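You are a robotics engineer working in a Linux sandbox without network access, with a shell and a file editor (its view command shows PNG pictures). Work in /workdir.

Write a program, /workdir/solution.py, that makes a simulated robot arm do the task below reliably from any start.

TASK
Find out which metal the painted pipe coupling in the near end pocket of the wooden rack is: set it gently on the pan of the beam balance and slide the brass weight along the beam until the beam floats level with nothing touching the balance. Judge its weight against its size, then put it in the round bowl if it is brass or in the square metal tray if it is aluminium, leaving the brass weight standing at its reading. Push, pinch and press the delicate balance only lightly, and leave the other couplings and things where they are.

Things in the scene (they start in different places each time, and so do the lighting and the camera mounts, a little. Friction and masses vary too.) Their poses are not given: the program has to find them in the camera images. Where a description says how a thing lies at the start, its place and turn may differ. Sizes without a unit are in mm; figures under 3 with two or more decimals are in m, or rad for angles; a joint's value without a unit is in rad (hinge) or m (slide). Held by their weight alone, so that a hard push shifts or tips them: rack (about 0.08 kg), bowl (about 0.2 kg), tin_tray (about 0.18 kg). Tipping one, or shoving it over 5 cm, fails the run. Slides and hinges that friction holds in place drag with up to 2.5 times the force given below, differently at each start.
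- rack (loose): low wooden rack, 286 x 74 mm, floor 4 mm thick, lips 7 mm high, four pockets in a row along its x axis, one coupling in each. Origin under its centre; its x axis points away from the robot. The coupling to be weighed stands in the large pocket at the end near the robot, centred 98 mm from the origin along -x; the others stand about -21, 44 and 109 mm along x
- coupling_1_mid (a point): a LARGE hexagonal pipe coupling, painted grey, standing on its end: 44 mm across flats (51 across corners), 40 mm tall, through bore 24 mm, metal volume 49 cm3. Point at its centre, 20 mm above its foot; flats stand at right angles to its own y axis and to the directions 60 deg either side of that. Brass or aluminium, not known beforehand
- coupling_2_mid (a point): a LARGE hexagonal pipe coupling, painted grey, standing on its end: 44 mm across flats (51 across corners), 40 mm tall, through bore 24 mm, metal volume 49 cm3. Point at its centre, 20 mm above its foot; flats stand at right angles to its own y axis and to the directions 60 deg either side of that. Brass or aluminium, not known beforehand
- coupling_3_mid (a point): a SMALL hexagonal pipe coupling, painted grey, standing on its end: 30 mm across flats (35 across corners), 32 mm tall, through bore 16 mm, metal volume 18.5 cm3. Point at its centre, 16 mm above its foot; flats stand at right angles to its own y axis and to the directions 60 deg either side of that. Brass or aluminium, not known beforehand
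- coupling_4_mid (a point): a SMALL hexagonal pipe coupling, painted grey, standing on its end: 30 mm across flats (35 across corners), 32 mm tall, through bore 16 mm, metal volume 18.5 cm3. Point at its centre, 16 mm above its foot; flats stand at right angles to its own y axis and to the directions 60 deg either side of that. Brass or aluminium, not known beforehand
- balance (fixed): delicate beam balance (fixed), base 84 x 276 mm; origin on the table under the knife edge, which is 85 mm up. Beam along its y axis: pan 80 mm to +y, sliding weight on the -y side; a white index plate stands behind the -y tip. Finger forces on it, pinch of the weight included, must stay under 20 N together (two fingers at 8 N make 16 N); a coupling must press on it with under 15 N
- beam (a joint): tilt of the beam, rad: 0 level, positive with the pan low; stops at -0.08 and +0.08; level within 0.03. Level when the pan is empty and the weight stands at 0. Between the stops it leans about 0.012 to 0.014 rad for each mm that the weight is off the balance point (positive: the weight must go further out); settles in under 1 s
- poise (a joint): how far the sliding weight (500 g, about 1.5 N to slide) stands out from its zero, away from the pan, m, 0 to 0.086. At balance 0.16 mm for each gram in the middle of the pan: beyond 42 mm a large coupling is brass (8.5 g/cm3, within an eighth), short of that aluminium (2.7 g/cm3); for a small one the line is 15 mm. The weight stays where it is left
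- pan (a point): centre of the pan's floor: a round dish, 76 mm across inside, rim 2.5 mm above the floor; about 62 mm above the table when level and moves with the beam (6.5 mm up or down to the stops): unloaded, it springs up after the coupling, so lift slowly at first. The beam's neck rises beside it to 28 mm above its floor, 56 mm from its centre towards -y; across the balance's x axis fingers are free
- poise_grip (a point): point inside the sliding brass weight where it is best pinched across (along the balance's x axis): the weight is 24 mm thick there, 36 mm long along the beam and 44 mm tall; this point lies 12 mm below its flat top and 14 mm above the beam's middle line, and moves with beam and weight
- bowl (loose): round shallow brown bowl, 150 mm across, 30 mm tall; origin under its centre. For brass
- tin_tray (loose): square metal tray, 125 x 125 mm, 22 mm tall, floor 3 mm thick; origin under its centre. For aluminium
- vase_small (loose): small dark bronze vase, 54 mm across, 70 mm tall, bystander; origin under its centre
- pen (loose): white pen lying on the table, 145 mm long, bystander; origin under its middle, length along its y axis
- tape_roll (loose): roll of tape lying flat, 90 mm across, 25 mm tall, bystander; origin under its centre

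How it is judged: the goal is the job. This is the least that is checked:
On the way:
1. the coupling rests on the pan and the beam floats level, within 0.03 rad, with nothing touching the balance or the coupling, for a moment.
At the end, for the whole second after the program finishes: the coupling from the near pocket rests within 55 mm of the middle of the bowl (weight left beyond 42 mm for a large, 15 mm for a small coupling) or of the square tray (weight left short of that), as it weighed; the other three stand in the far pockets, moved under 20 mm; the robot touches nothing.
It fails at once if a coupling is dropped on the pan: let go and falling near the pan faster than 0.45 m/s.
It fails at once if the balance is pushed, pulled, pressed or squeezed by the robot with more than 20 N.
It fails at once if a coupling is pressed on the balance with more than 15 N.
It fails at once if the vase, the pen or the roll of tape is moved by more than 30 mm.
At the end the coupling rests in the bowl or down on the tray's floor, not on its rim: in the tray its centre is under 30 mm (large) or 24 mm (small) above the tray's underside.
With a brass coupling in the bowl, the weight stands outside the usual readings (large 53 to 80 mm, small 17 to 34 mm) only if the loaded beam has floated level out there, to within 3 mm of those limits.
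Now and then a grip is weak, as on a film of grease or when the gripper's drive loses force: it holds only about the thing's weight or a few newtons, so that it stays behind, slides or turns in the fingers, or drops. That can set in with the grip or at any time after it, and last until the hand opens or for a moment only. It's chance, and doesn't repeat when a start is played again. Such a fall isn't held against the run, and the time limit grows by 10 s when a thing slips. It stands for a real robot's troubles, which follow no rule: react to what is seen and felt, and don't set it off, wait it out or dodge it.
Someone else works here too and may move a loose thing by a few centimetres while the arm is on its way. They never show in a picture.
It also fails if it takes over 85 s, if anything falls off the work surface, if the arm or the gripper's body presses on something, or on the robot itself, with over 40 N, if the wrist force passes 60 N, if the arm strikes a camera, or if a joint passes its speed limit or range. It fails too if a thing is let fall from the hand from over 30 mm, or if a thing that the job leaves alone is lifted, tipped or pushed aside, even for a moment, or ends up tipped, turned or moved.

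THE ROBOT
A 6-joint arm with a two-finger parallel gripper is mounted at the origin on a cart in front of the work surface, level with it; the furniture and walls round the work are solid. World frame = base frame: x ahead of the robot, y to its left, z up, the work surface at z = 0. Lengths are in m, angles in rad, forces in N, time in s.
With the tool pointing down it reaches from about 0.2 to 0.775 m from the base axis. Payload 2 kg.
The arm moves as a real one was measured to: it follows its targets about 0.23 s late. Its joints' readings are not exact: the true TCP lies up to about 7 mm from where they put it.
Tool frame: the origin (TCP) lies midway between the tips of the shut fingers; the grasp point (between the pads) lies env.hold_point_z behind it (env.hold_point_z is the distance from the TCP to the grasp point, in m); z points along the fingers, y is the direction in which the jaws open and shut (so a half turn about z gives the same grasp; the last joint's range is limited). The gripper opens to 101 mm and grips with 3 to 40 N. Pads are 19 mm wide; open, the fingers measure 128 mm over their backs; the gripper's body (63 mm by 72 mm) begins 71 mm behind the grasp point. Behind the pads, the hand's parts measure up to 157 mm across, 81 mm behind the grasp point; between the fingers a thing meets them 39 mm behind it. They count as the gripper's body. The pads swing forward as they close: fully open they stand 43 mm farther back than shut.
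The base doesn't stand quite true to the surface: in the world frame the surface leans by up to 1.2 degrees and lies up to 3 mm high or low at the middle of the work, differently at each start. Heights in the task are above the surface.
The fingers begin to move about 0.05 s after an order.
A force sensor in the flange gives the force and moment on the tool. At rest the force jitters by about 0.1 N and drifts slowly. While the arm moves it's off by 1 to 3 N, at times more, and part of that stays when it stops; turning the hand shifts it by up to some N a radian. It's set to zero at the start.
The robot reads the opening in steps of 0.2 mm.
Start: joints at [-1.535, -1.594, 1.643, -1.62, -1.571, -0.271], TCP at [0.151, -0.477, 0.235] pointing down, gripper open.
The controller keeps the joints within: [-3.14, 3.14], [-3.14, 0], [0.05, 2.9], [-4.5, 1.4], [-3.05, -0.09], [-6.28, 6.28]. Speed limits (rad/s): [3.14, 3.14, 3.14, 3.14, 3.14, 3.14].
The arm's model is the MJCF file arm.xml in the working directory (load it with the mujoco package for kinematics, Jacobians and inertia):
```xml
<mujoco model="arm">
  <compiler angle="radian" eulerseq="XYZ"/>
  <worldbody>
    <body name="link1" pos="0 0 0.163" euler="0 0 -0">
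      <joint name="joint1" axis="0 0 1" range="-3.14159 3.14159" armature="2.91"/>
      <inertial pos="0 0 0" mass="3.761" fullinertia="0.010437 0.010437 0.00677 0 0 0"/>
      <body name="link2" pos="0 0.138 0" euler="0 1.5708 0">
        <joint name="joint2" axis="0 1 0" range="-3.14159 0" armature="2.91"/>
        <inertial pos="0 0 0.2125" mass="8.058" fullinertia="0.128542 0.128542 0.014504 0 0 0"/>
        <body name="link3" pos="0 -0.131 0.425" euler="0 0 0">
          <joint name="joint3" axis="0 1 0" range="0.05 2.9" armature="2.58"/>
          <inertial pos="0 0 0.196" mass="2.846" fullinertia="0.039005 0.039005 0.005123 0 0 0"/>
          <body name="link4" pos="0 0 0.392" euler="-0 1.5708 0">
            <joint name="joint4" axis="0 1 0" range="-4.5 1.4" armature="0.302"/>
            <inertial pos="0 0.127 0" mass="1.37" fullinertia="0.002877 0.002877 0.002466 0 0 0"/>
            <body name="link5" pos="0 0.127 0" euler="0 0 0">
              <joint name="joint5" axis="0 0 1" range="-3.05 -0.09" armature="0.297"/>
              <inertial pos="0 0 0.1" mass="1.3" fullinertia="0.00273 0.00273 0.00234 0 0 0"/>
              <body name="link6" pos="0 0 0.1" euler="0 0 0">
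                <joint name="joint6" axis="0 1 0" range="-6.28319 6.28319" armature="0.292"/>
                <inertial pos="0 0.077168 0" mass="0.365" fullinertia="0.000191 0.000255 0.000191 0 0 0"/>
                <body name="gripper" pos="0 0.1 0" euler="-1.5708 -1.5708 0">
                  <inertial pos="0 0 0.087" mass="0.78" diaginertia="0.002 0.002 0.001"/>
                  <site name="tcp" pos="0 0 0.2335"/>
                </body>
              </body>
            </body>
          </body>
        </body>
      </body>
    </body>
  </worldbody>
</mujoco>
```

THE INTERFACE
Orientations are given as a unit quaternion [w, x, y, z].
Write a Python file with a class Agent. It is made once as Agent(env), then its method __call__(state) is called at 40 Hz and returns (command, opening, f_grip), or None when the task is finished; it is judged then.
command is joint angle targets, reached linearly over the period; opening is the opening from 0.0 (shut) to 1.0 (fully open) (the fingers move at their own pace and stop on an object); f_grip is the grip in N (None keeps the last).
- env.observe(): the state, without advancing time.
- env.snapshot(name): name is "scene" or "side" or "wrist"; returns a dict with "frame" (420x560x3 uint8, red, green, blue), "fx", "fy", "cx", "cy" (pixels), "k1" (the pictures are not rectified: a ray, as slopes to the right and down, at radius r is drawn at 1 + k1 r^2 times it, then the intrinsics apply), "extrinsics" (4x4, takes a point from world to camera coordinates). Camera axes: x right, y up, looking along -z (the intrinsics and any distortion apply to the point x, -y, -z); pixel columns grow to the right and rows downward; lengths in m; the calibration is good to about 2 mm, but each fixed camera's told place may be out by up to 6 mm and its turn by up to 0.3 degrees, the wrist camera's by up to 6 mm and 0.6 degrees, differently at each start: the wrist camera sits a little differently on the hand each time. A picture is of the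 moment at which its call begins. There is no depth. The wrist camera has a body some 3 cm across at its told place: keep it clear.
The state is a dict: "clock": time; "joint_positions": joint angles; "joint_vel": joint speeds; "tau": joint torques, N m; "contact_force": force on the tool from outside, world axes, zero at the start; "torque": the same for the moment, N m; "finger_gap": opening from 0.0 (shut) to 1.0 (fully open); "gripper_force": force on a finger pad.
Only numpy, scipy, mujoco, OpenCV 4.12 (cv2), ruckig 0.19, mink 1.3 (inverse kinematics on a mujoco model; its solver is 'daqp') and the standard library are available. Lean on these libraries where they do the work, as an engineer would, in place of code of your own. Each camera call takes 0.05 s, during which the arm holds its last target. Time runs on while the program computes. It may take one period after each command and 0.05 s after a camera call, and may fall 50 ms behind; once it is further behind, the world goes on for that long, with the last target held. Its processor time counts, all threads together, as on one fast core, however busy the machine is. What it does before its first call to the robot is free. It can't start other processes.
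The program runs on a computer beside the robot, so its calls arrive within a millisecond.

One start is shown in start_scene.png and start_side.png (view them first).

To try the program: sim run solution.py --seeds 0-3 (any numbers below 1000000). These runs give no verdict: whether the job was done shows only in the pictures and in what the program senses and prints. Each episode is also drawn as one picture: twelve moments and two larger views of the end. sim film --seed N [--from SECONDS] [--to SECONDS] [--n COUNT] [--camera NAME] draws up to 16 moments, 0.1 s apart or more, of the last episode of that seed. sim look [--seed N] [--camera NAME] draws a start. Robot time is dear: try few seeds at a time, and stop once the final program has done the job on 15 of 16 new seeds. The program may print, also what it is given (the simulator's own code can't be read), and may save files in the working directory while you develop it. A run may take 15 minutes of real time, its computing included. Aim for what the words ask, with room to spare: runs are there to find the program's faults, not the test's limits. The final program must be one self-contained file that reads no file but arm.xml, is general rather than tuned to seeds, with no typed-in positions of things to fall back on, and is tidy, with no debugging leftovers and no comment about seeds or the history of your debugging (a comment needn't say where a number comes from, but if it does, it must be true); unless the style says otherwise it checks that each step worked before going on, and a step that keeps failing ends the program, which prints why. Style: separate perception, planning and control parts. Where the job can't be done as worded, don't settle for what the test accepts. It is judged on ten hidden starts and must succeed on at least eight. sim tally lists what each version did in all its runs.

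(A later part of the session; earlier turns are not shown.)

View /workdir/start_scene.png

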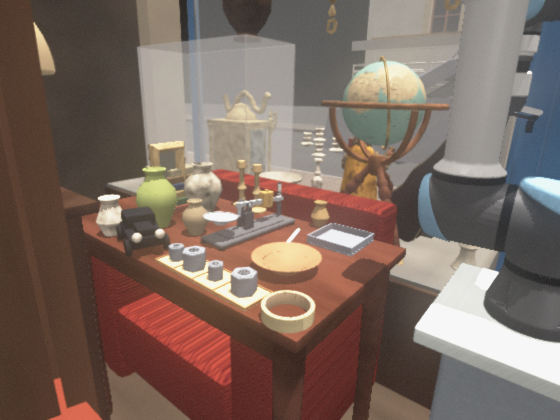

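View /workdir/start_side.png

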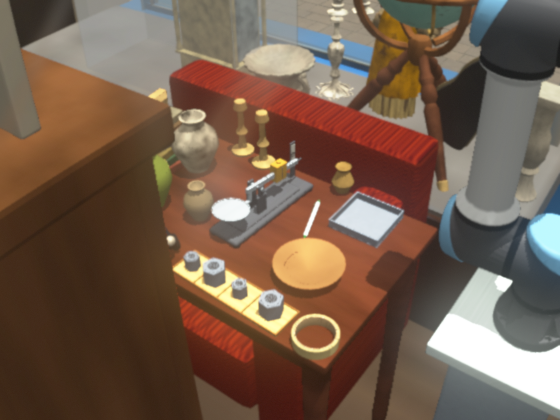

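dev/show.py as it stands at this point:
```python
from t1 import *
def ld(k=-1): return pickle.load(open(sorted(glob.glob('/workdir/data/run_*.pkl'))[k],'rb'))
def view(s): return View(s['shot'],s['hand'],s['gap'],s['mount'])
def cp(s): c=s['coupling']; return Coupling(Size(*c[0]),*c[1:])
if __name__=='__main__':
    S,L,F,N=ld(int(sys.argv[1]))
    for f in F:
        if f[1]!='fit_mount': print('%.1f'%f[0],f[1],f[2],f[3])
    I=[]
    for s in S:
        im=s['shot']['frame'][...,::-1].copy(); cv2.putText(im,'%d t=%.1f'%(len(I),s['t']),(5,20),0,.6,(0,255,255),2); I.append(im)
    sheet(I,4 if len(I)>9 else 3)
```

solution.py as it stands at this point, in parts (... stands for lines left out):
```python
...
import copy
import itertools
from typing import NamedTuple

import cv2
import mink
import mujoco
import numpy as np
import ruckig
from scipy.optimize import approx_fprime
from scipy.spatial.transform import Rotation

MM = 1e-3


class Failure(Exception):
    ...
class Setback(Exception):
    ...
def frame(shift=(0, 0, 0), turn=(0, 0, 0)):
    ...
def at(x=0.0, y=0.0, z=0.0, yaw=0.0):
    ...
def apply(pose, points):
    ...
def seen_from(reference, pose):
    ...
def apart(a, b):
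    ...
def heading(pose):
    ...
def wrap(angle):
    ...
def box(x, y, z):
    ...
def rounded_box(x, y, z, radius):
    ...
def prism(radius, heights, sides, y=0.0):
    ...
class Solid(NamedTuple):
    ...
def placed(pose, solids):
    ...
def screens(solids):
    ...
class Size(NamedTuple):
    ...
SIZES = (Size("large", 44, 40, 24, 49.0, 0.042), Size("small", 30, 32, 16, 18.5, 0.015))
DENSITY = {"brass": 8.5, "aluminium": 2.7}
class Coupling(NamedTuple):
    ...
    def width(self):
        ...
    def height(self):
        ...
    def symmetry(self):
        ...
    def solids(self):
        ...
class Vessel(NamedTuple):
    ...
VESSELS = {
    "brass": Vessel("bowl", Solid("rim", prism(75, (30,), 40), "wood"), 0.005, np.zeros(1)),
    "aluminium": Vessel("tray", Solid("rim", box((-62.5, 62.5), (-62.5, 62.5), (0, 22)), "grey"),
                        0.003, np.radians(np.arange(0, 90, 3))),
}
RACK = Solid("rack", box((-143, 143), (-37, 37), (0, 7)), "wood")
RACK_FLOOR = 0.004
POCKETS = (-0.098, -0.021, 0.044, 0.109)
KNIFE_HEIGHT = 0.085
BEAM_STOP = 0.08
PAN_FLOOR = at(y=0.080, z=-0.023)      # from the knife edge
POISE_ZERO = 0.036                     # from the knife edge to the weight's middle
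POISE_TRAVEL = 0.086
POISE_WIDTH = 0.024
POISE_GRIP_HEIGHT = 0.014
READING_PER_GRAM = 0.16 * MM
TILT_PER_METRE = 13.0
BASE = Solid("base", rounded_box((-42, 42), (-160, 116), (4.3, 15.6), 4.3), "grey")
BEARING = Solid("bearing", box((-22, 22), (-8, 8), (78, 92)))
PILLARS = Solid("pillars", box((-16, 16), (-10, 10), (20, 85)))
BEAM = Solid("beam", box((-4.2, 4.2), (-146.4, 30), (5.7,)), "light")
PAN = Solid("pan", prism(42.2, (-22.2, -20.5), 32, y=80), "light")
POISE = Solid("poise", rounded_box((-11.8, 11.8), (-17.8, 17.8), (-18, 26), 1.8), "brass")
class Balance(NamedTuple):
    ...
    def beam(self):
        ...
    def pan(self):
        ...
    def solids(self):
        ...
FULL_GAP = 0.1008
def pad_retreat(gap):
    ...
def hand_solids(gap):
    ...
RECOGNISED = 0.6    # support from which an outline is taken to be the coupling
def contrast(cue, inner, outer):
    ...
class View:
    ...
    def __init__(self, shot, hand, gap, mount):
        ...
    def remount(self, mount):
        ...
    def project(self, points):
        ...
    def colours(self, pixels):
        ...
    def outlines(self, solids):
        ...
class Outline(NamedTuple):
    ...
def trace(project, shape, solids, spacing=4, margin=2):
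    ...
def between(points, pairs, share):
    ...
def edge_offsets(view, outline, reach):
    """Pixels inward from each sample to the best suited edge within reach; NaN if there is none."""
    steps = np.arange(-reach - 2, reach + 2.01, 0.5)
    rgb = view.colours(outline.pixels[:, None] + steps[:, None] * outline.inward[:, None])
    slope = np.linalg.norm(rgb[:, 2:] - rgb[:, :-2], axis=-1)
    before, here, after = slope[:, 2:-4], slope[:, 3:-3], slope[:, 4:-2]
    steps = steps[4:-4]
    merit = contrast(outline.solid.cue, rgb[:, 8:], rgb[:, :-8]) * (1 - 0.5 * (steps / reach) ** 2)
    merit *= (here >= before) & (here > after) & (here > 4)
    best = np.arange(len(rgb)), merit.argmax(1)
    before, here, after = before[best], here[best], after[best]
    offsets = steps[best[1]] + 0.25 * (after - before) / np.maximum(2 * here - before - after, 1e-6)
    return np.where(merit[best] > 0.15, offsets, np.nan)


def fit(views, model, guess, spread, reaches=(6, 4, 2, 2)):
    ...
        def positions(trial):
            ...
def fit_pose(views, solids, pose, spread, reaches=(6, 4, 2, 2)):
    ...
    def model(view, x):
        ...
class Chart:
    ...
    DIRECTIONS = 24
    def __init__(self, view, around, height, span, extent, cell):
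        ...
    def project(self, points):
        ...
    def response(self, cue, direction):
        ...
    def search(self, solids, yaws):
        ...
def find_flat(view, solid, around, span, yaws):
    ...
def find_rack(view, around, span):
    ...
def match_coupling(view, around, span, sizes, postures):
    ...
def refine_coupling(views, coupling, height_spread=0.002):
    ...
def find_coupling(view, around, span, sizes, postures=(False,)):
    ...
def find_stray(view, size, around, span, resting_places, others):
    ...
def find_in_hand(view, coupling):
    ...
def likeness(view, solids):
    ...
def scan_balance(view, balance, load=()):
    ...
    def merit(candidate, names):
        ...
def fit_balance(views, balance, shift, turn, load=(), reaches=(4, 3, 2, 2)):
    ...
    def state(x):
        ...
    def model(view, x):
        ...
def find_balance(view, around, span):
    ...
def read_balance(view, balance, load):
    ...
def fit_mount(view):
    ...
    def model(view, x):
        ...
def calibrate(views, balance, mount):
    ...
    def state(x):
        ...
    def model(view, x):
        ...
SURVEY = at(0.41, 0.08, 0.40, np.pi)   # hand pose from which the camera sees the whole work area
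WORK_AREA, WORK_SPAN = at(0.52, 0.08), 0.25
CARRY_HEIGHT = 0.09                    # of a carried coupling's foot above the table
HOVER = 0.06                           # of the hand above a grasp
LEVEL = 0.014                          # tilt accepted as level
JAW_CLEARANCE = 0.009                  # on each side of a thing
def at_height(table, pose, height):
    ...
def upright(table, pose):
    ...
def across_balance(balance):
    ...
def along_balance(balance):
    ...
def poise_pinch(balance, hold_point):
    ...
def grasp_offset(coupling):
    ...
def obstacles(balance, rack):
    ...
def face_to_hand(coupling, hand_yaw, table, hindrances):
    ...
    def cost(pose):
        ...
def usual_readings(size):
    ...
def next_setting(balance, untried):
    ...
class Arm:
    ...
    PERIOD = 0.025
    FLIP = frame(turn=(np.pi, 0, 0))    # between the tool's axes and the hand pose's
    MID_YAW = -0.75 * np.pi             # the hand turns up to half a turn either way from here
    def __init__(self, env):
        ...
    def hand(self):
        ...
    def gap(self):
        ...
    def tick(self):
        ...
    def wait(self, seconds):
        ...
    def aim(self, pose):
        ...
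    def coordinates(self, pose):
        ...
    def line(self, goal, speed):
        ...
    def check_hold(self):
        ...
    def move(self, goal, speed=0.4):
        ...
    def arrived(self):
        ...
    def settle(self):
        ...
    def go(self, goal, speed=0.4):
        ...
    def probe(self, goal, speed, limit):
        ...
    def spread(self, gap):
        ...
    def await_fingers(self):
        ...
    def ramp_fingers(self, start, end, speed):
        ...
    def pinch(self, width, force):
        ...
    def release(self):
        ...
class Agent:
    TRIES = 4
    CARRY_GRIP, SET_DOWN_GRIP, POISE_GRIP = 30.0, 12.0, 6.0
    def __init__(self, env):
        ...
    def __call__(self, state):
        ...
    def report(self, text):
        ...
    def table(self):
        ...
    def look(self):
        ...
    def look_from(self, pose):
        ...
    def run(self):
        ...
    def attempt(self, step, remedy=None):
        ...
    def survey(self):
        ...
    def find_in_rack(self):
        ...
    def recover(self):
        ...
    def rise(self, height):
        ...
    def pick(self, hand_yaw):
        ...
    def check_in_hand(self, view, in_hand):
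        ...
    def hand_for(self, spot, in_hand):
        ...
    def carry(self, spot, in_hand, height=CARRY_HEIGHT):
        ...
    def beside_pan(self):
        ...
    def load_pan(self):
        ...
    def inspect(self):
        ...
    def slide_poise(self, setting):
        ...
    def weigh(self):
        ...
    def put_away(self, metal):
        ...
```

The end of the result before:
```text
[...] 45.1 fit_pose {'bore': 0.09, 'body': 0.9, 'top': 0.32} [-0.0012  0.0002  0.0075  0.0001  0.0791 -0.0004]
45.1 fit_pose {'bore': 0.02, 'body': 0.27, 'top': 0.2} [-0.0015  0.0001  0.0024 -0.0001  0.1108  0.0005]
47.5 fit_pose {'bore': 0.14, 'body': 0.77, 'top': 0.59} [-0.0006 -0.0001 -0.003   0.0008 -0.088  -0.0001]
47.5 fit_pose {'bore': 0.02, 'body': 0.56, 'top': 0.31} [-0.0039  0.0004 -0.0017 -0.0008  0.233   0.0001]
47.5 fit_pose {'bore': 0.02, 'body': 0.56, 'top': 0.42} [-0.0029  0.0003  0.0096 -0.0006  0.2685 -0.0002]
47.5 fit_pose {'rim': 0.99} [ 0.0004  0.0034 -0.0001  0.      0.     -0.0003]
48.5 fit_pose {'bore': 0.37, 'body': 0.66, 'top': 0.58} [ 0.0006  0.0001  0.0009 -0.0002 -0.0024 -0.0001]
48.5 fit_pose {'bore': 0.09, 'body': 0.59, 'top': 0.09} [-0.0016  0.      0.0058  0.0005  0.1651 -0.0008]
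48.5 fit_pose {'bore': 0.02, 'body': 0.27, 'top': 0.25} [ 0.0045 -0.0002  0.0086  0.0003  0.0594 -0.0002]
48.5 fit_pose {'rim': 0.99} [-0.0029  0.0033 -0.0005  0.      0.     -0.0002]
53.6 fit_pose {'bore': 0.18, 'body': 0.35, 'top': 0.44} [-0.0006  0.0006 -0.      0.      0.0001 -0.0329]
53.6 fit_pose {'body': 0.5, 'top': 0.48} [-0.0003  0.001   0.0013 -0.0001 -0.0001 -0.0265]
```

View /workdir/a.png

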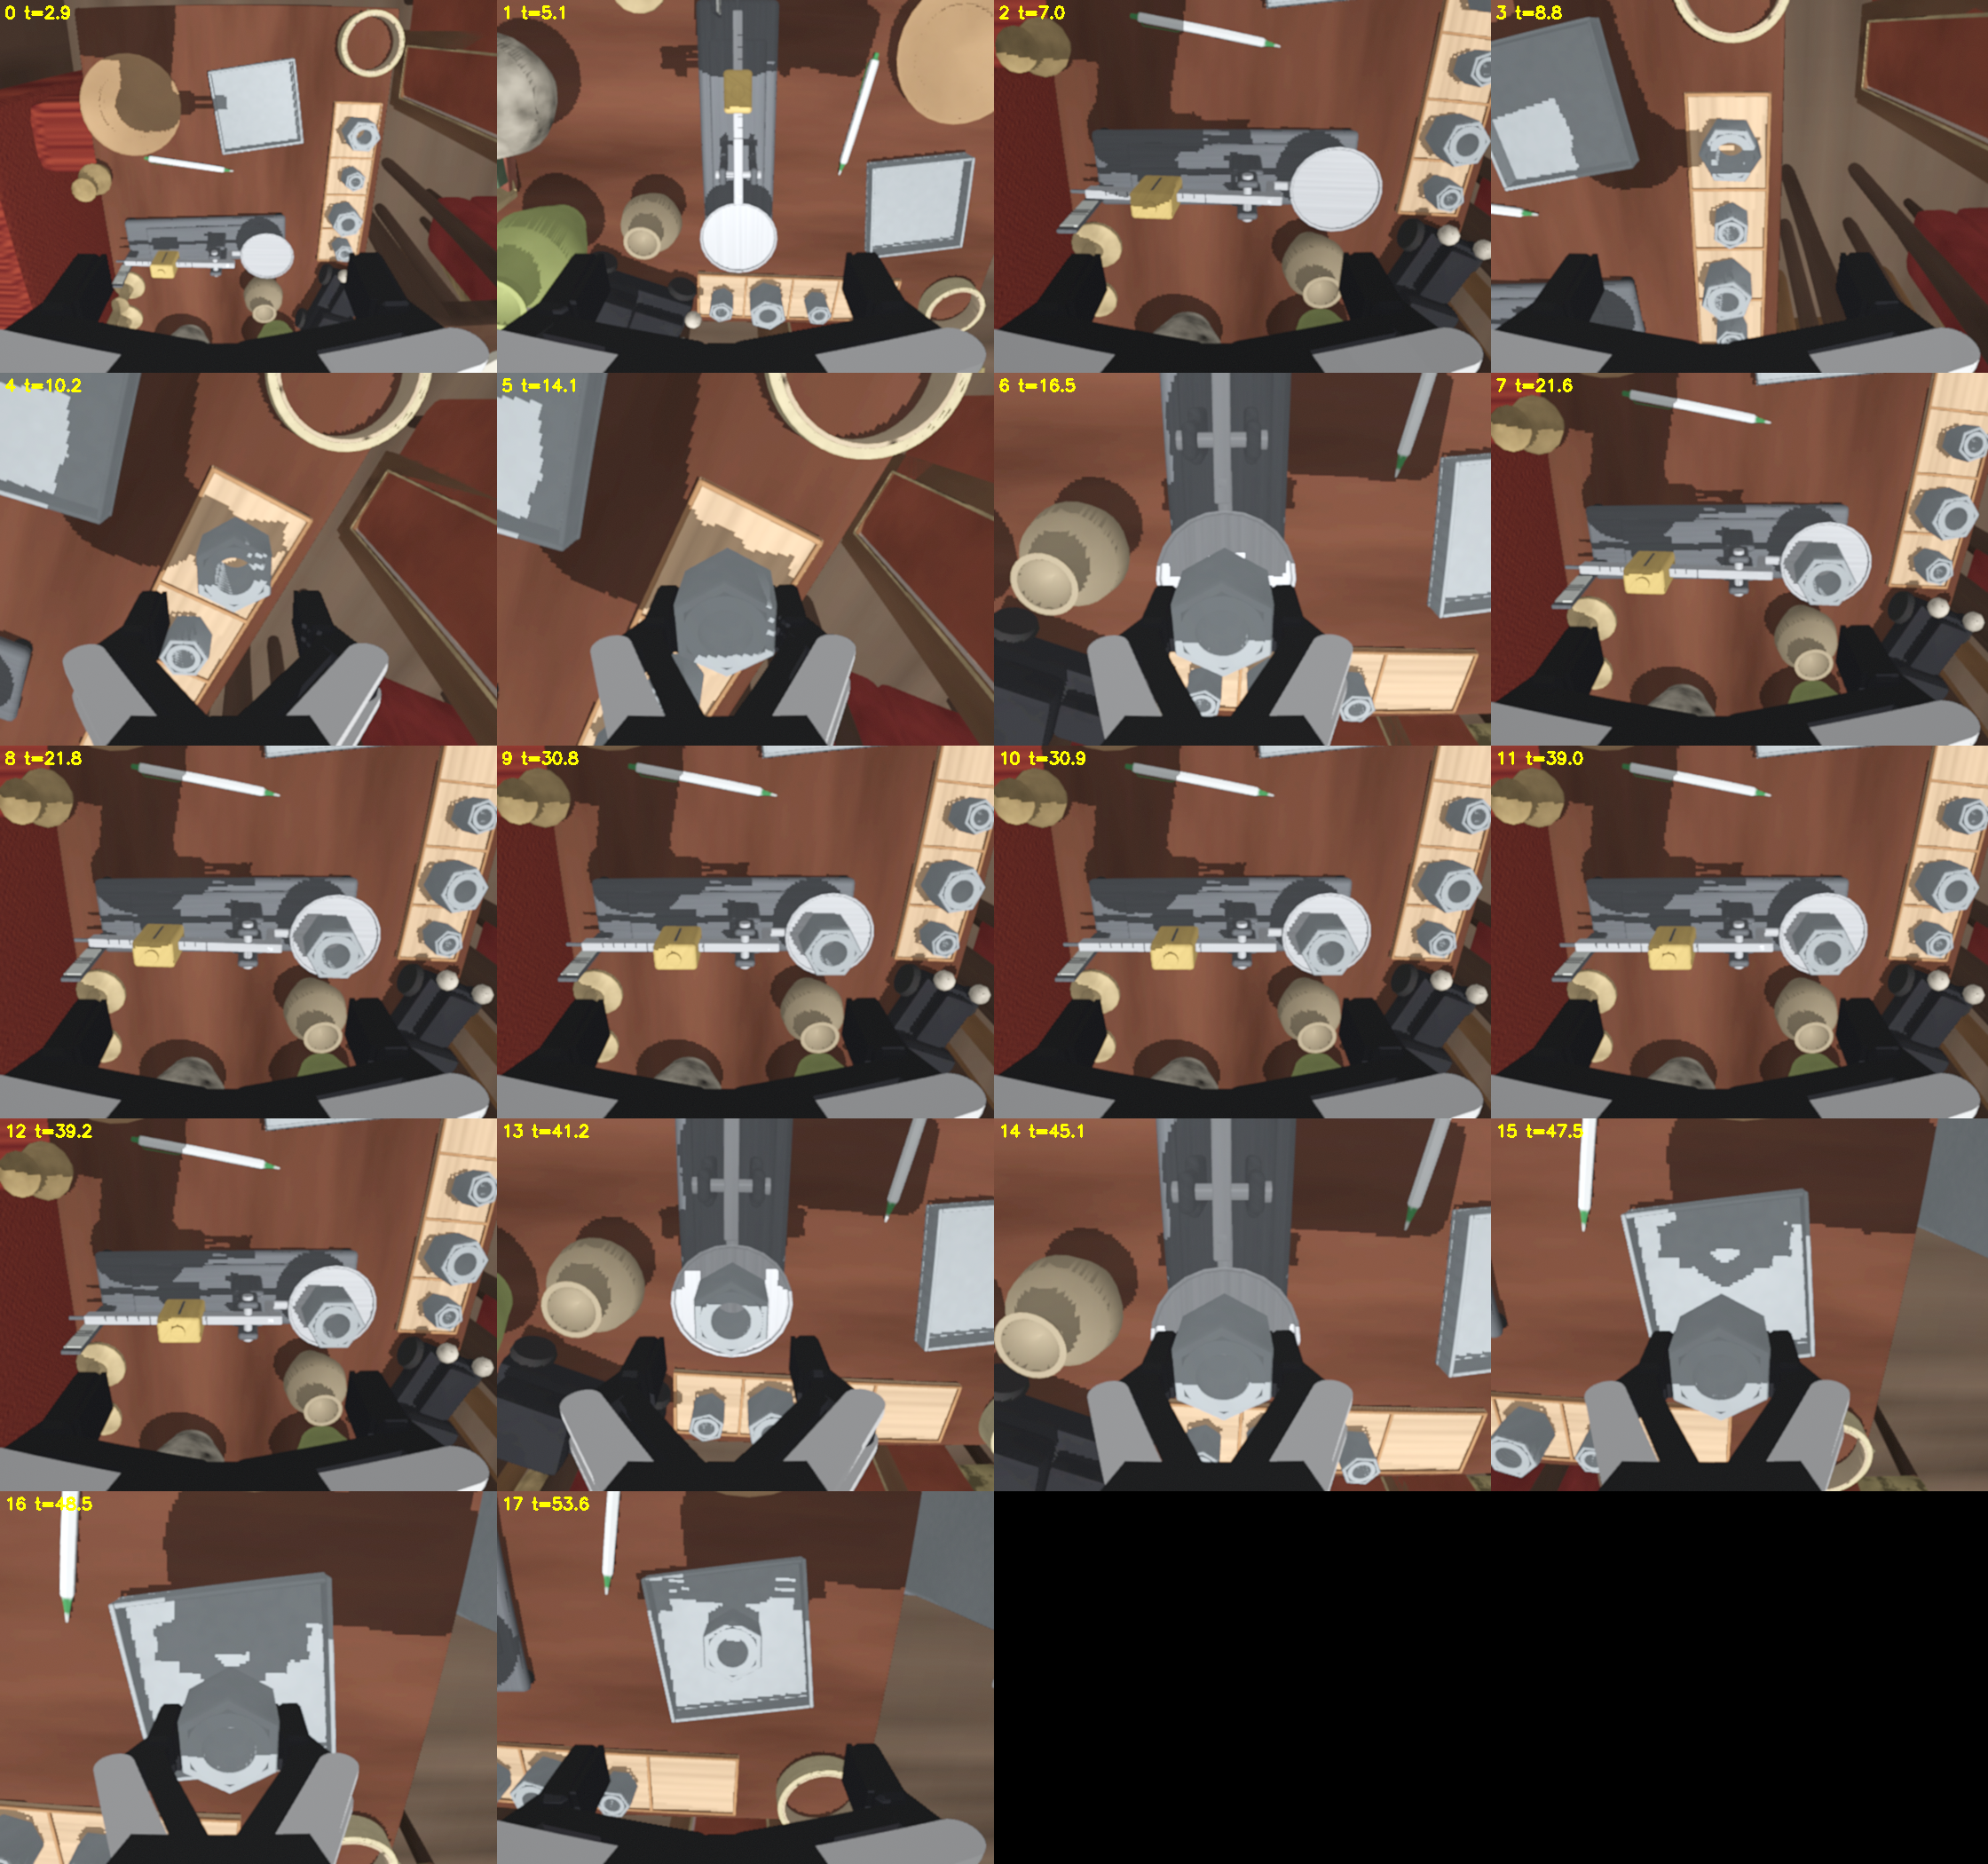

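```bash
cd /workdir/dev; cat > g3.py <<'E'
from show import *
S,L,F,N=ld(-1)
E,_=load('e1'); m=S[5]['mount']; mk=lambda i:View(E[i]['shot'] if 0 else E[i],E[i]['tcp']@Arm.FLIP,E[i]['state']['finger_gap']*FULL_GAP,m)
def geo(views,c):
    def sol(x): return placed(c.pose@frame(x[:3],x[3:6]),Coupling(c.size._replace(flats=x[6],length=x[7],bore=x[8]),False,None).solids())
    x,s=fit(views,lambda v,x:v.screens+sol(x),[0]*6+list(c.size[1:4]),[.004]*3+[.01,.01,.1,2,2,2],(6,5,4,3,2,2)); print(x,s); return sol(x)
V=[mk(5),mk(6),mk(4),view(S[3]),view(S[4]),view(S[2])]; so=geo(V,cp(S[5]))
V2=[view(S[12]),view(S[13])]; so2=geo(V2,cp(S[14]))
c=cp(S[4]); sm=find_coupling(mk(4),S[4]['rack']@at(x=-.021,z=.004),.02,SIZES[1:]); so3=geo(V,sm)
def crop(v,so):
    u=(v.project(so[-1].points).mean(0)*4).astype(int); return cv2.copyMakeBorder(draw(v,so,4),300,300,300,300,0)[u[1]:u[1]+600,u[0]+50:u[0]+550]
v=view(S[6]); h=find_in_hand(v,cp(S[6])._replace(pose=v.hand@np.linalg.inv(grasp_offset(c)))); v.screens=v.screens[:1]
sheet([crop(v,so) for v in V[:5]]+[crop(v,so2) for v in V2]+[crop(v,placed(h.pose,h.solids()))],4)
E
python g3.py
cat > plot.py <<'E'
from show import *
def plot(k,t0,t1,out='/workdir/b.png'):
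    S,L,F,N=ld(k); t=np.array([l[0]['clock'] for l in L]); s=(t>t0)&(t<t1)
    f=np.array([l[0]['contact_force'] for l in L])
    rows=[('Fx',f[:,0]),('Fy',f[:,1]),('Fz',f[:,2]),('grip',np.array([l[0]['gripper_force'] for l in L])),('gap',np.array([l[0]['finger_gap']*100.8 for l in L])),('z',np.array([l[1][2,3]*1e3 for l in L])),('y',np.array([l[1][1,3]*1e3 for l in L]))]
    im=np.full((160*len(rows),1700,3),255,'u1'); X=lambda t:60+(t-t0)/(t1-t0)*1630
    for x in np.arange(np.ceil(t0),t1): cv2.line(im,(int(X(x)),0),(int(X(x)),2000),(220,220,220)); cv2.putText(im,'%d'%x,(int(X(x)),10),0,.4,0)
    for i,(n,y) in enumerate(rows):
        y=y[s]; lo,hi=y.min(),y.max()+1e-6; cv2.polylines(im,[np.c_[X(t[s]),160*i+150-(y-lo)/(hi-lo)*135].astype('i4')],False,(200,0,0))
        for tx,yy in (('%.1f'%hi,20),(n,80),('%.1f'%lo,150)): cv2.putText(im,tx,(0,160*i+yy),0,.45,0)
    cv2.imwrite(out,im)
if __name__=='__main__': plot(int(sys.argv[1]),float(sys.argv[2]),float(sys.argv[3]))
E
python plot.py -1 10 54
```

View /workdir/a.png

View /workdir/b.png

```text
[ 0.0019  0.      0.004   0.0003  0.0029 -0.0103 42.9649 39.0751 23.6782] {'bore': 0.7461538461538462, 'top': 0.7977099236641222, 'body': 0.912621359223301}
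[ 0.001  -0.      0.0021  0.0007  0.0067  0.0056 43.5097 39.9609 23.6601] {'bore': 0.8596491228070176, 'top': 0.6896551724137931, 'body': 0.7555555555555555}
[ 0.0005 -0.0003  0.0037  0.0013 -0.0077 -0.0024 29.1092 30.8828 15.6129] {'bore': 0.9210526315789473, 'top': 0.8765432098765432, 'body': 0.8155339805825242}
```

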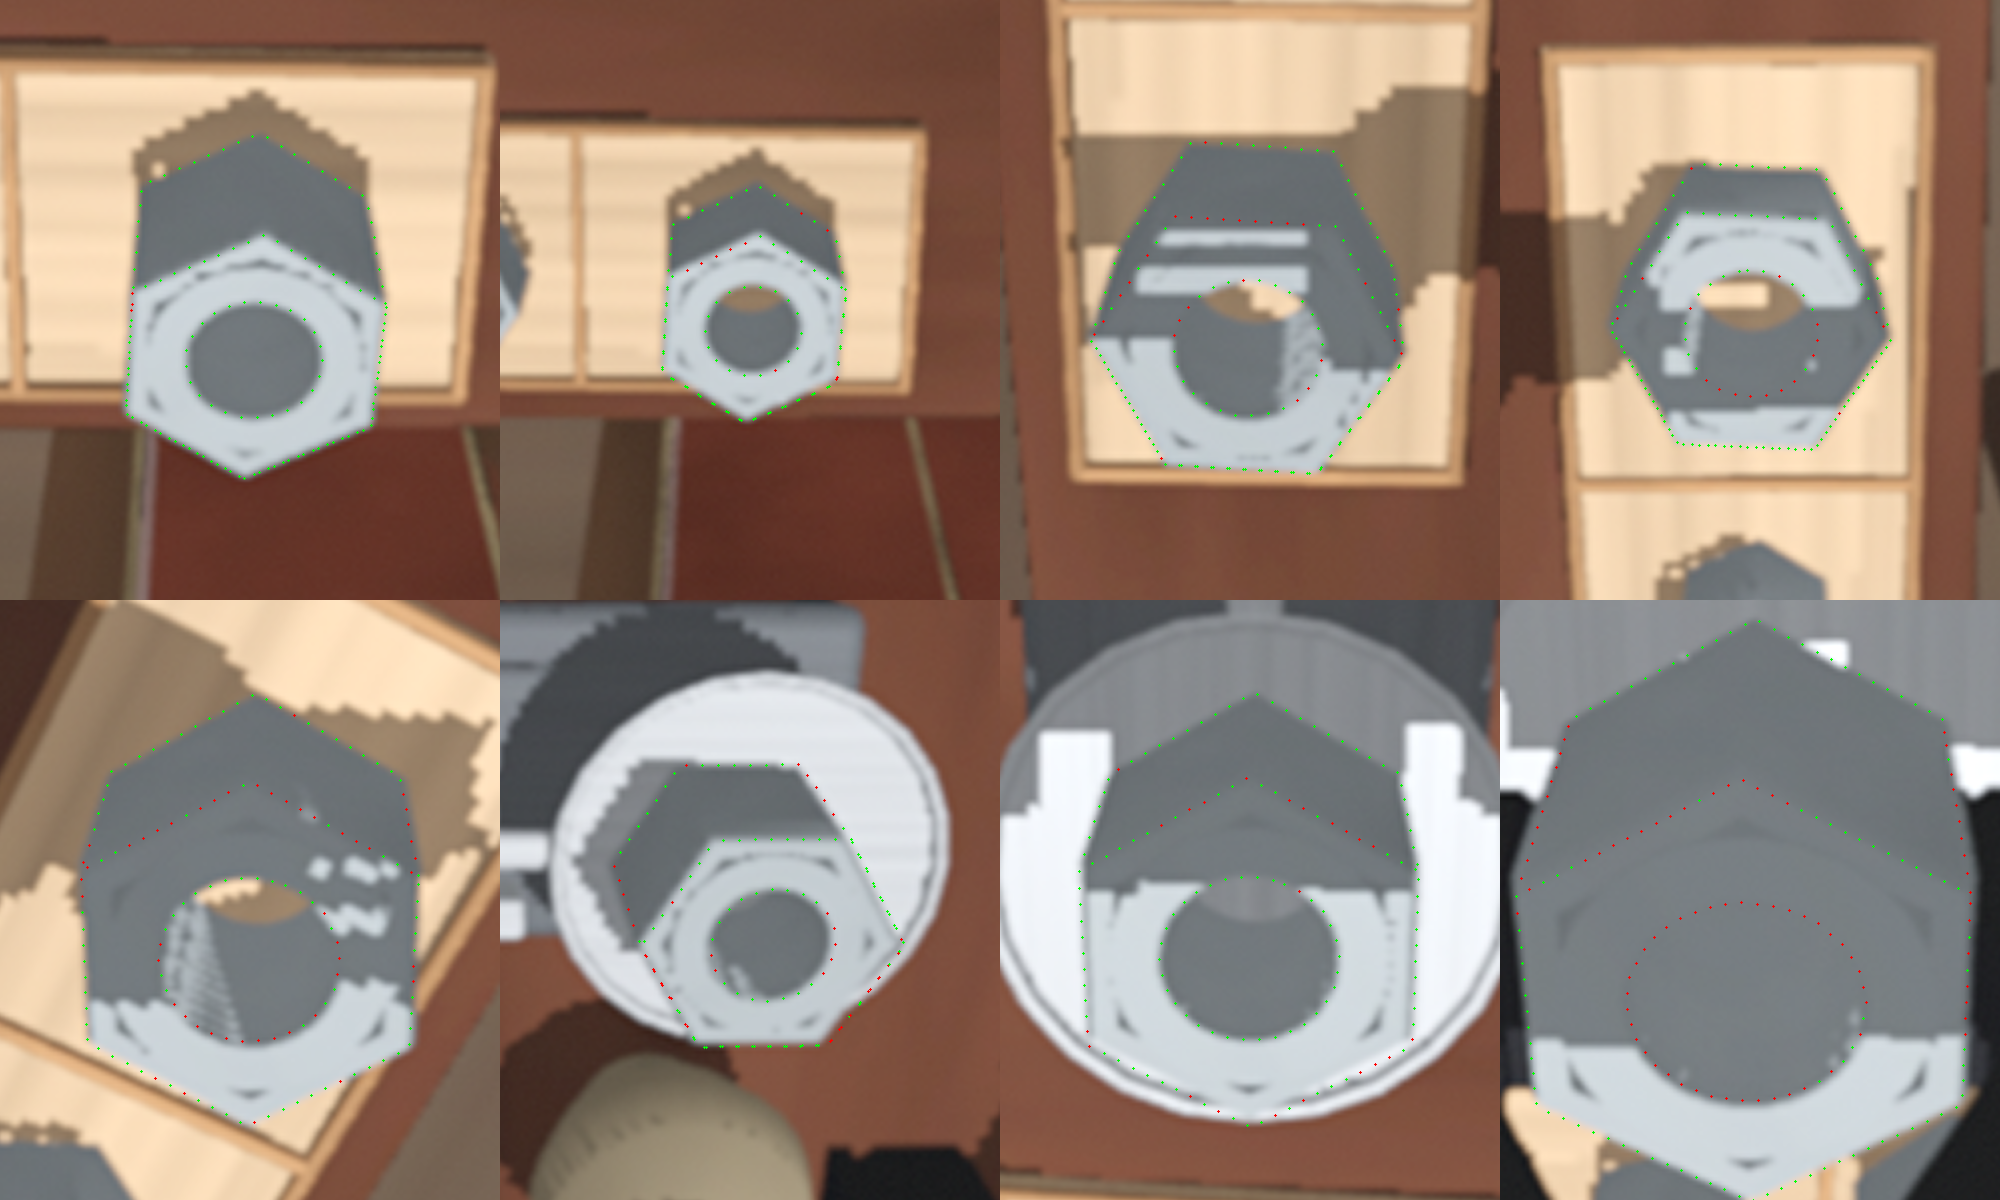

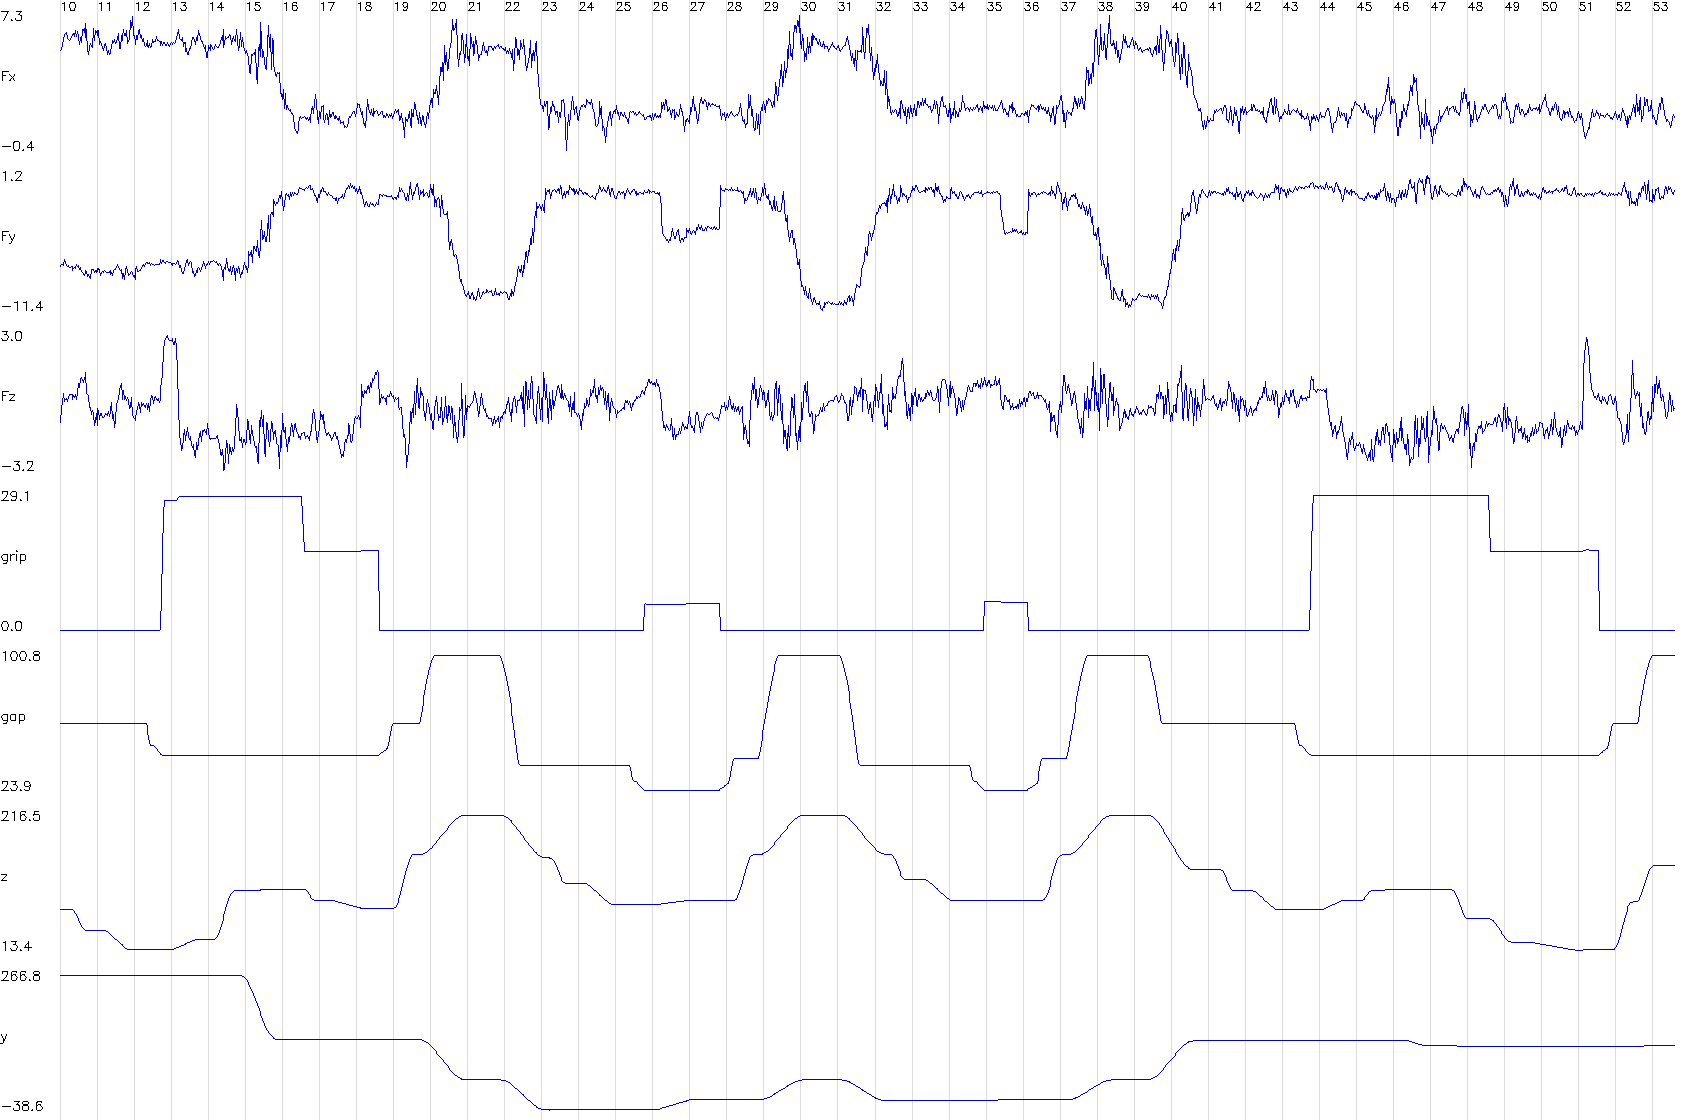

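```bash
cd /workdir; python - <<'E'
s=open('solution.py').read()
def rep(a,b):
    global s
    assert s.count(a)==1,(a,s.count(a)); s=s.replace(a,b)
rep('''    merit *= (here >= before) & (here > after) & (here > 4)
''','''    merit *= (here == maximum_filter1d(slope, 7)[:, 3:-3]) & (here > 3)
''')
rep('from scipy.optimize','from scipy.ndimage import maximum_filter1d\nfrom scipy.optimize')
open('solution.py','w').write(s)
E
cd dev; python g3.py; cat > g4.py <<'E'
from show import *
S,L,F,N=ld(-1)
c=cp(S[5]); ih=np.linalg.inv(grasp_offset(c))
for i in (5,6,14,15,16):
    v=view(S[i]); v.screens=v.screens[:1]
    for sp in (0.1,0.01):
      p,m=fit_pose([v],c.solids(),v.hand@ih,(0.004, 0.0005, 0.004, 0.005, sp, 0.005), (10, 6, 3, 2)); d=np.linalg.inv(v.hand@ih)@p
      print(i,d[:3,3]*1e3,d[0,2].round(3),m)
v=view(S[16]); c=cp(S[16]); print(refine_coupling([view(S[17])],cp(S[17]))[1])
f=S[6]['shot']['frame']; print(f[250,222:240], f[205,228:245])
E
python g4.py
```

View /workdir/a.png

```text
[ 0.0019  0.0001  0.0041  0.0007  0.0015 -0.0077 43.043  38.9506 23.7063] {'top': 0.7680608365019012, 'body': 0.8870967741935484, 'bore': 0.732824427480916}
[ 0.0009 -0.      0.002   0.0005  0.0054  0.0037 43.5258 39.9477 23.6642] {'top': 0.6896551724137931, 'body': 0.7555555555555555, 'bore': 0.8245614035087719}
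[ 0.0006 -0.0003  0.0037  0.0004 -0.0081  0.0019 29.1604 30.9153 15.6187] {'top': 0.8148148148148148, 'body': 0.8009708737864077, 'bore': 0.8933333333333333}
5 [-0.5649  0.3784 -0.3118] -0.006 0.6920454545454545
5 [-0.2216  0.2564  0.4174] 0.006 0.8304975922953451
6 [-0.6226  0.3619 -0.7024] -0.01 0.8296499043592067
6 [-0.6879  0.363  -0.6981] -0.007 0.8296499043592067
14 [-1.1362  0.1972 -2.4727] -0.006 0.9083168835975572
14 [-1.4243  0.2979 -2.679 ] -0.002 0.808859724878169
15 [-1.735   0.2951 -2.7504] -0.0 0.8489652836711019
15 [-1.7019  0.2749 -2.6682] 0.001 0.8701068973302917
16 [-0.3828  0.2371 -1.5054] -0.016 0.8470467583739436
16 [-1.1059  0.2517 -2.0255] -0.004 0.9214360619332552
0.679922911787666
[[114 120 124]
 [114 121 124]
 [115 121 124]
 [114 121 124]
 [116 122 125]
 [115 121 126]
 [116 122 126]
 [117 123 127]
 [118 123 128]
 [119 124 128]
 [120 125 130]
 [120 126 130]
 [120 126 130]
 [121 126 130]
 [121 126 131]
 [121 126 131]
 [120 126 130]
 [121 127 130]] [[143 147 150]
 [144 146 151]
 [143 147 152]
 [143 146 151]
 [144 147 152]
 [143 146 150]
 [141 145 149]
 [141 145 149]
 [141 145 150]
 [141 145 149]
 [142 145 150]
 [142 145 150]
 [143 146 151]
 [148 151 156]
 [148 151 156]
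 [137 141 145]
 [126 130 135]]
```

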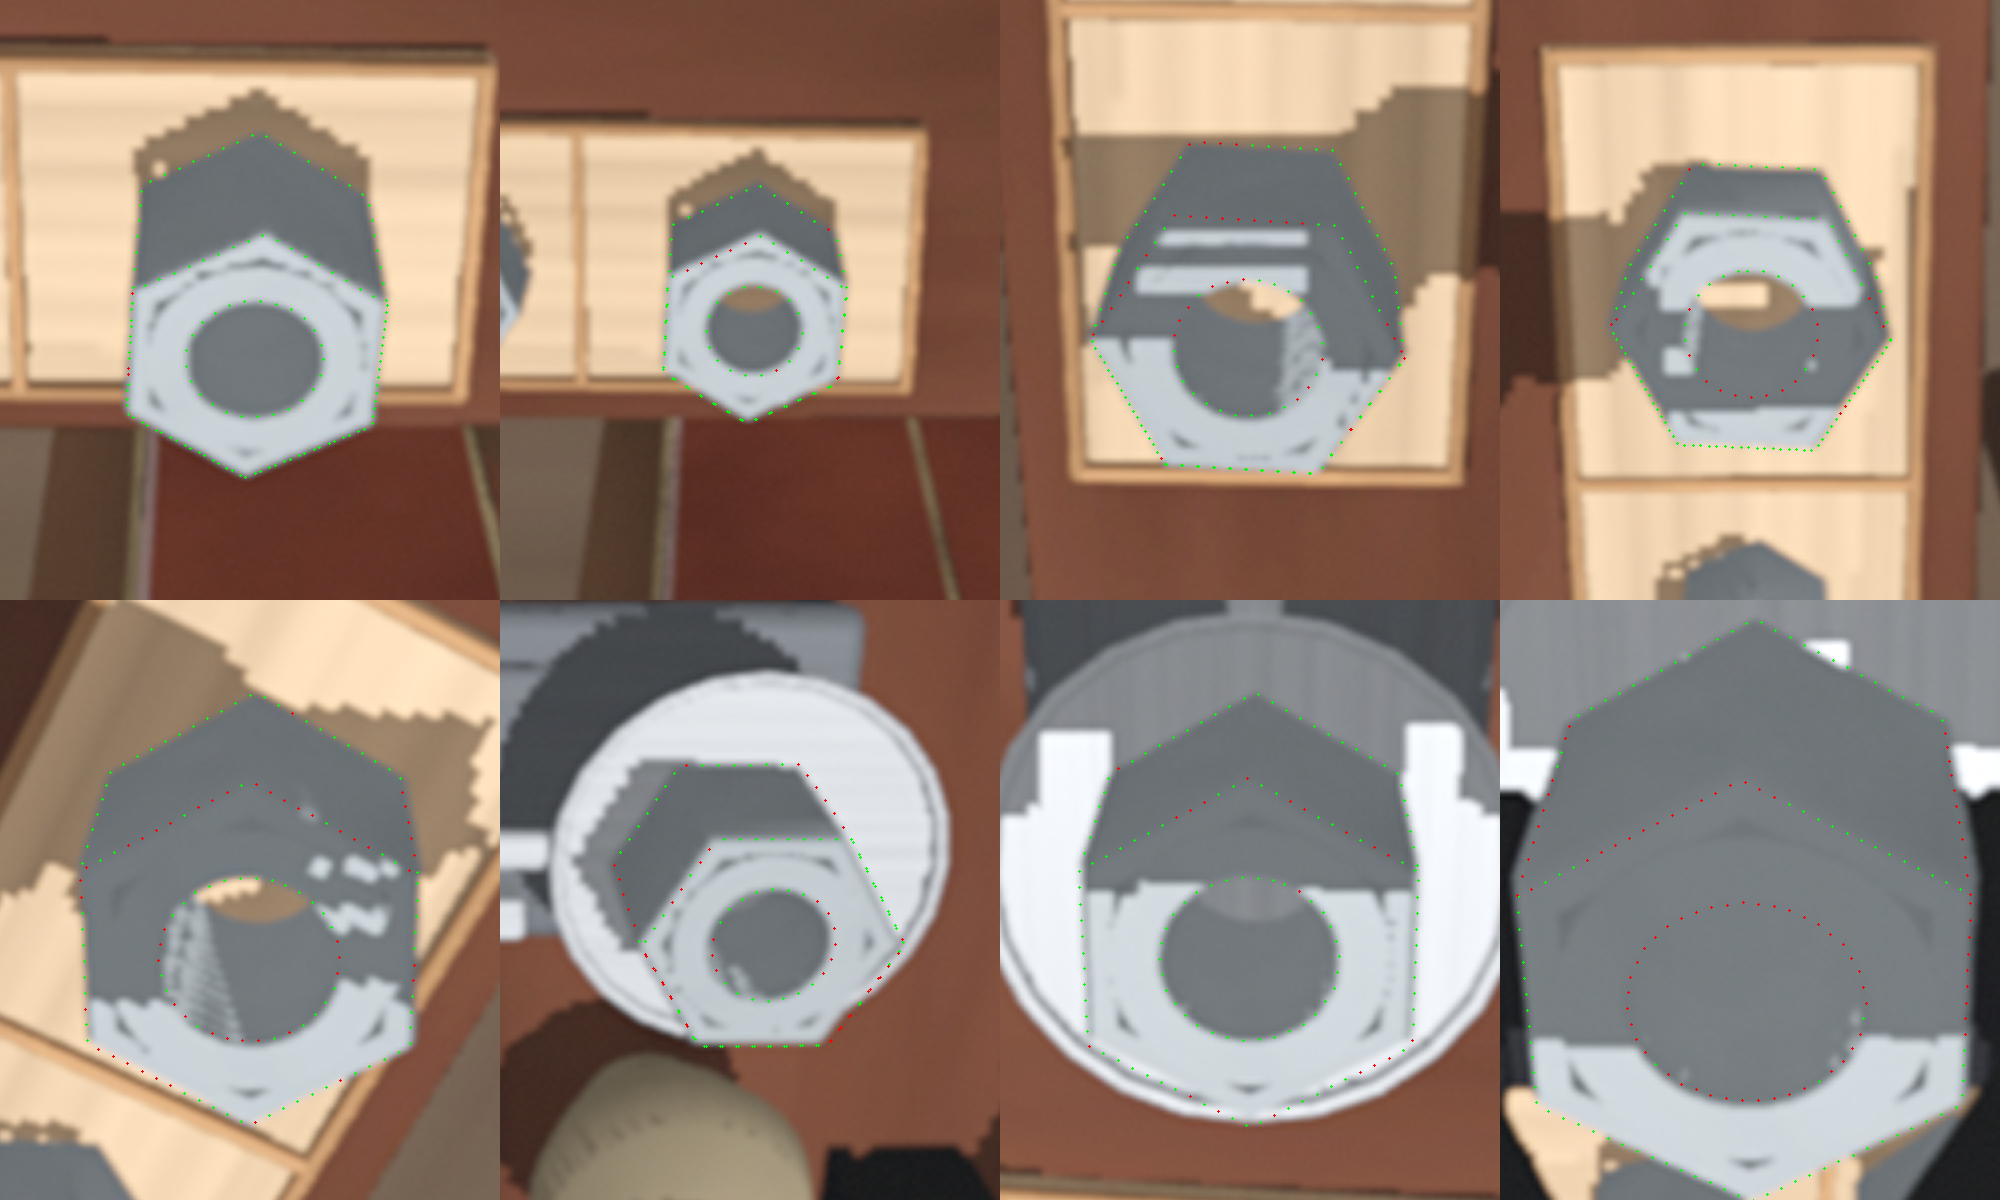

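```bash
cd /workdir/dev; cat > g5.py <<'E'
from show import *
S,L,F,N=ld(-1)
c0=cp(S[5]); ih=np.linalg.inv(grasp_offset(c0))
for df,dl in ((0,0),(.5,0),(.8,0),(.8,.8),(1.2,0)):
  sz=c0.size._replace(flats=44-df,length=40-dl); c=c0._replace(size=sz); print(df,dl)
  for i in (5,6,14,15,16):
    v=view(S[i]); v.screens=v.screens[:1]
    p,m=fit_pose([v],c.solids(),v.hand@ih,(0.004, 0.0005, 0.004, 0.005, .1, 0.005), (10, 6, 3, 2,2)); d=np.linalg.inv(v.hand@ih)@p
    print(' ',i,(d[:3,3]*1e3).round(1),d[0,2].round(3),round(m,2),end='')
  print()
  for i in (12,13):
    r,m=refine_coupling([view(S[i])],cp(S[13])._replace(size=sz),.004); print('  pan',(seen_from(Balance(*S[13]['balance']).pan,r.pose)*1e3).round(1),round(m,2),end='')
  for i in (3,4):
    r,m=refine_coupling([view(S[i])],cp(S[5])._replace(size=sz),.004); print('  rack',(seen_from(S[13]['balance'][0],r.pose)*1e3).round(1),round(m,2),end='')
  print()
print(seen_from(S[13]['balance'][0],S[13]['rack']))
print([ (round(l[0]['clock'],1),round(l[0]['finger_gap']*100.8,1)) for l in L if l[0]['gripper_force']>3][::40])
E
python g5.py
```

```text
0 0
  5 [-0.6  0.4 -0.4] -0.007 0.67  6 [-0.6  0.4 -0.8] -0.013 0.83  14 [-1.3  0.2 -2.6] -0.004 0.85  15 [-1.8  0.3 -2.7] 0.001 0.8  16 [ 0.4  0.2 -0.9] -0.026 0.8
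  pan [ 1.5 -3.5 -3.7] 1.15  pan [-0.2 -2.5 -1.5] 1.16  rack [-180.8  229.7   -2.1] 1.17  rack [-181.1  231.1    2.2] 0.99
0.5 0
  5 [0.2 0.4 1. ] -0.003 0.63  6 [0.1 0.3 0.6] -0.007 0.82  14 [-0.7  0.3 -1.5] 0.0 0.8  15 [-1.   0.3 -1.4] 0.005 0.81  16 [1.7 0.1 0.8] -0.032 0.82
  pan [ 0.5 -4.1 -2. ] 1.14  pan [-0.3 -3.4  0.6] 1.18  rack [-181.6  229.8    0.4] 1.21  rack [-181.9  230.8    3.8] 0.93
0.8 0
  5 [0.7 0.4 1.8] -0.002 0.6  6 [0.6 0.3 1.4] -0.005 0.83  14 [-0.3  0.3 -0.6] 0.003 0.8  15 [-0.5  0.3 -0.6] 0.006 0.83  16 [2.3 0.  1.7] -0.03 0.83
  pan [-0.1 -4.4 -0.7] 1.12  pan [-0.3 -4.   1.9] 1.15  rack [-182.   229.9    1.8] 1.17  rack [-182.4  230.6    4.9] 1.01
0.8 0.8
  5 [1.2 0.3 3. ] -0.008 0.67  6 [1.1 0.3 2.6] -0.013 0.87  14 [0.2 0.3 0.5] -0.005 0.82  15 [-0.   0.2  0.6] -0.0 0.83  16 [1.6 0.1 2. ] -0.021 0.82
  pan [-0.1 -4.5  0.1] 1.12  pan [-0.3 -4.2  2.9] 1.17  rack [-181.9  229.9    2.5] 1.14  rack [-182.6  230.5    6. ] 1.01
1.2 0
  5 [1.3 0.3 2.9] 0.001 0.6  6 [1.2 0.2 2.4] -0.003 0.84  14 [0.4 0.3 0.5] 0.006 0.82  15 [0.1 0.3 0.7] 0.012 0.78  16 [3.  0.  2.9] -0.027 0.83
  pan [-0.9 -4.8  1. ] 1.1  pan [-0.3 -4.7  3.7] 1.07  rack [-182.7  230.     4. ] 1.15  rack [-183.   230.3    6.3] 0.95
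[-0.0839  0.2223  0.0025]
[(12.8, 43.9), (13.8, 43.6), (14.8, 43.6), (15.8, 43.6), (16.9, 43.7), (17.9, 43.7), (26.0, 23.9), (27.0, 23.9), (35.1, 23.9), (36.1, 23.9), (44.7, 43.6), (45.8, 43.6), (46.8, 43.6), (47.8, 43.6), (48.9, 43.7), (49.9, 43.7), (50.9, 43.7)]
```

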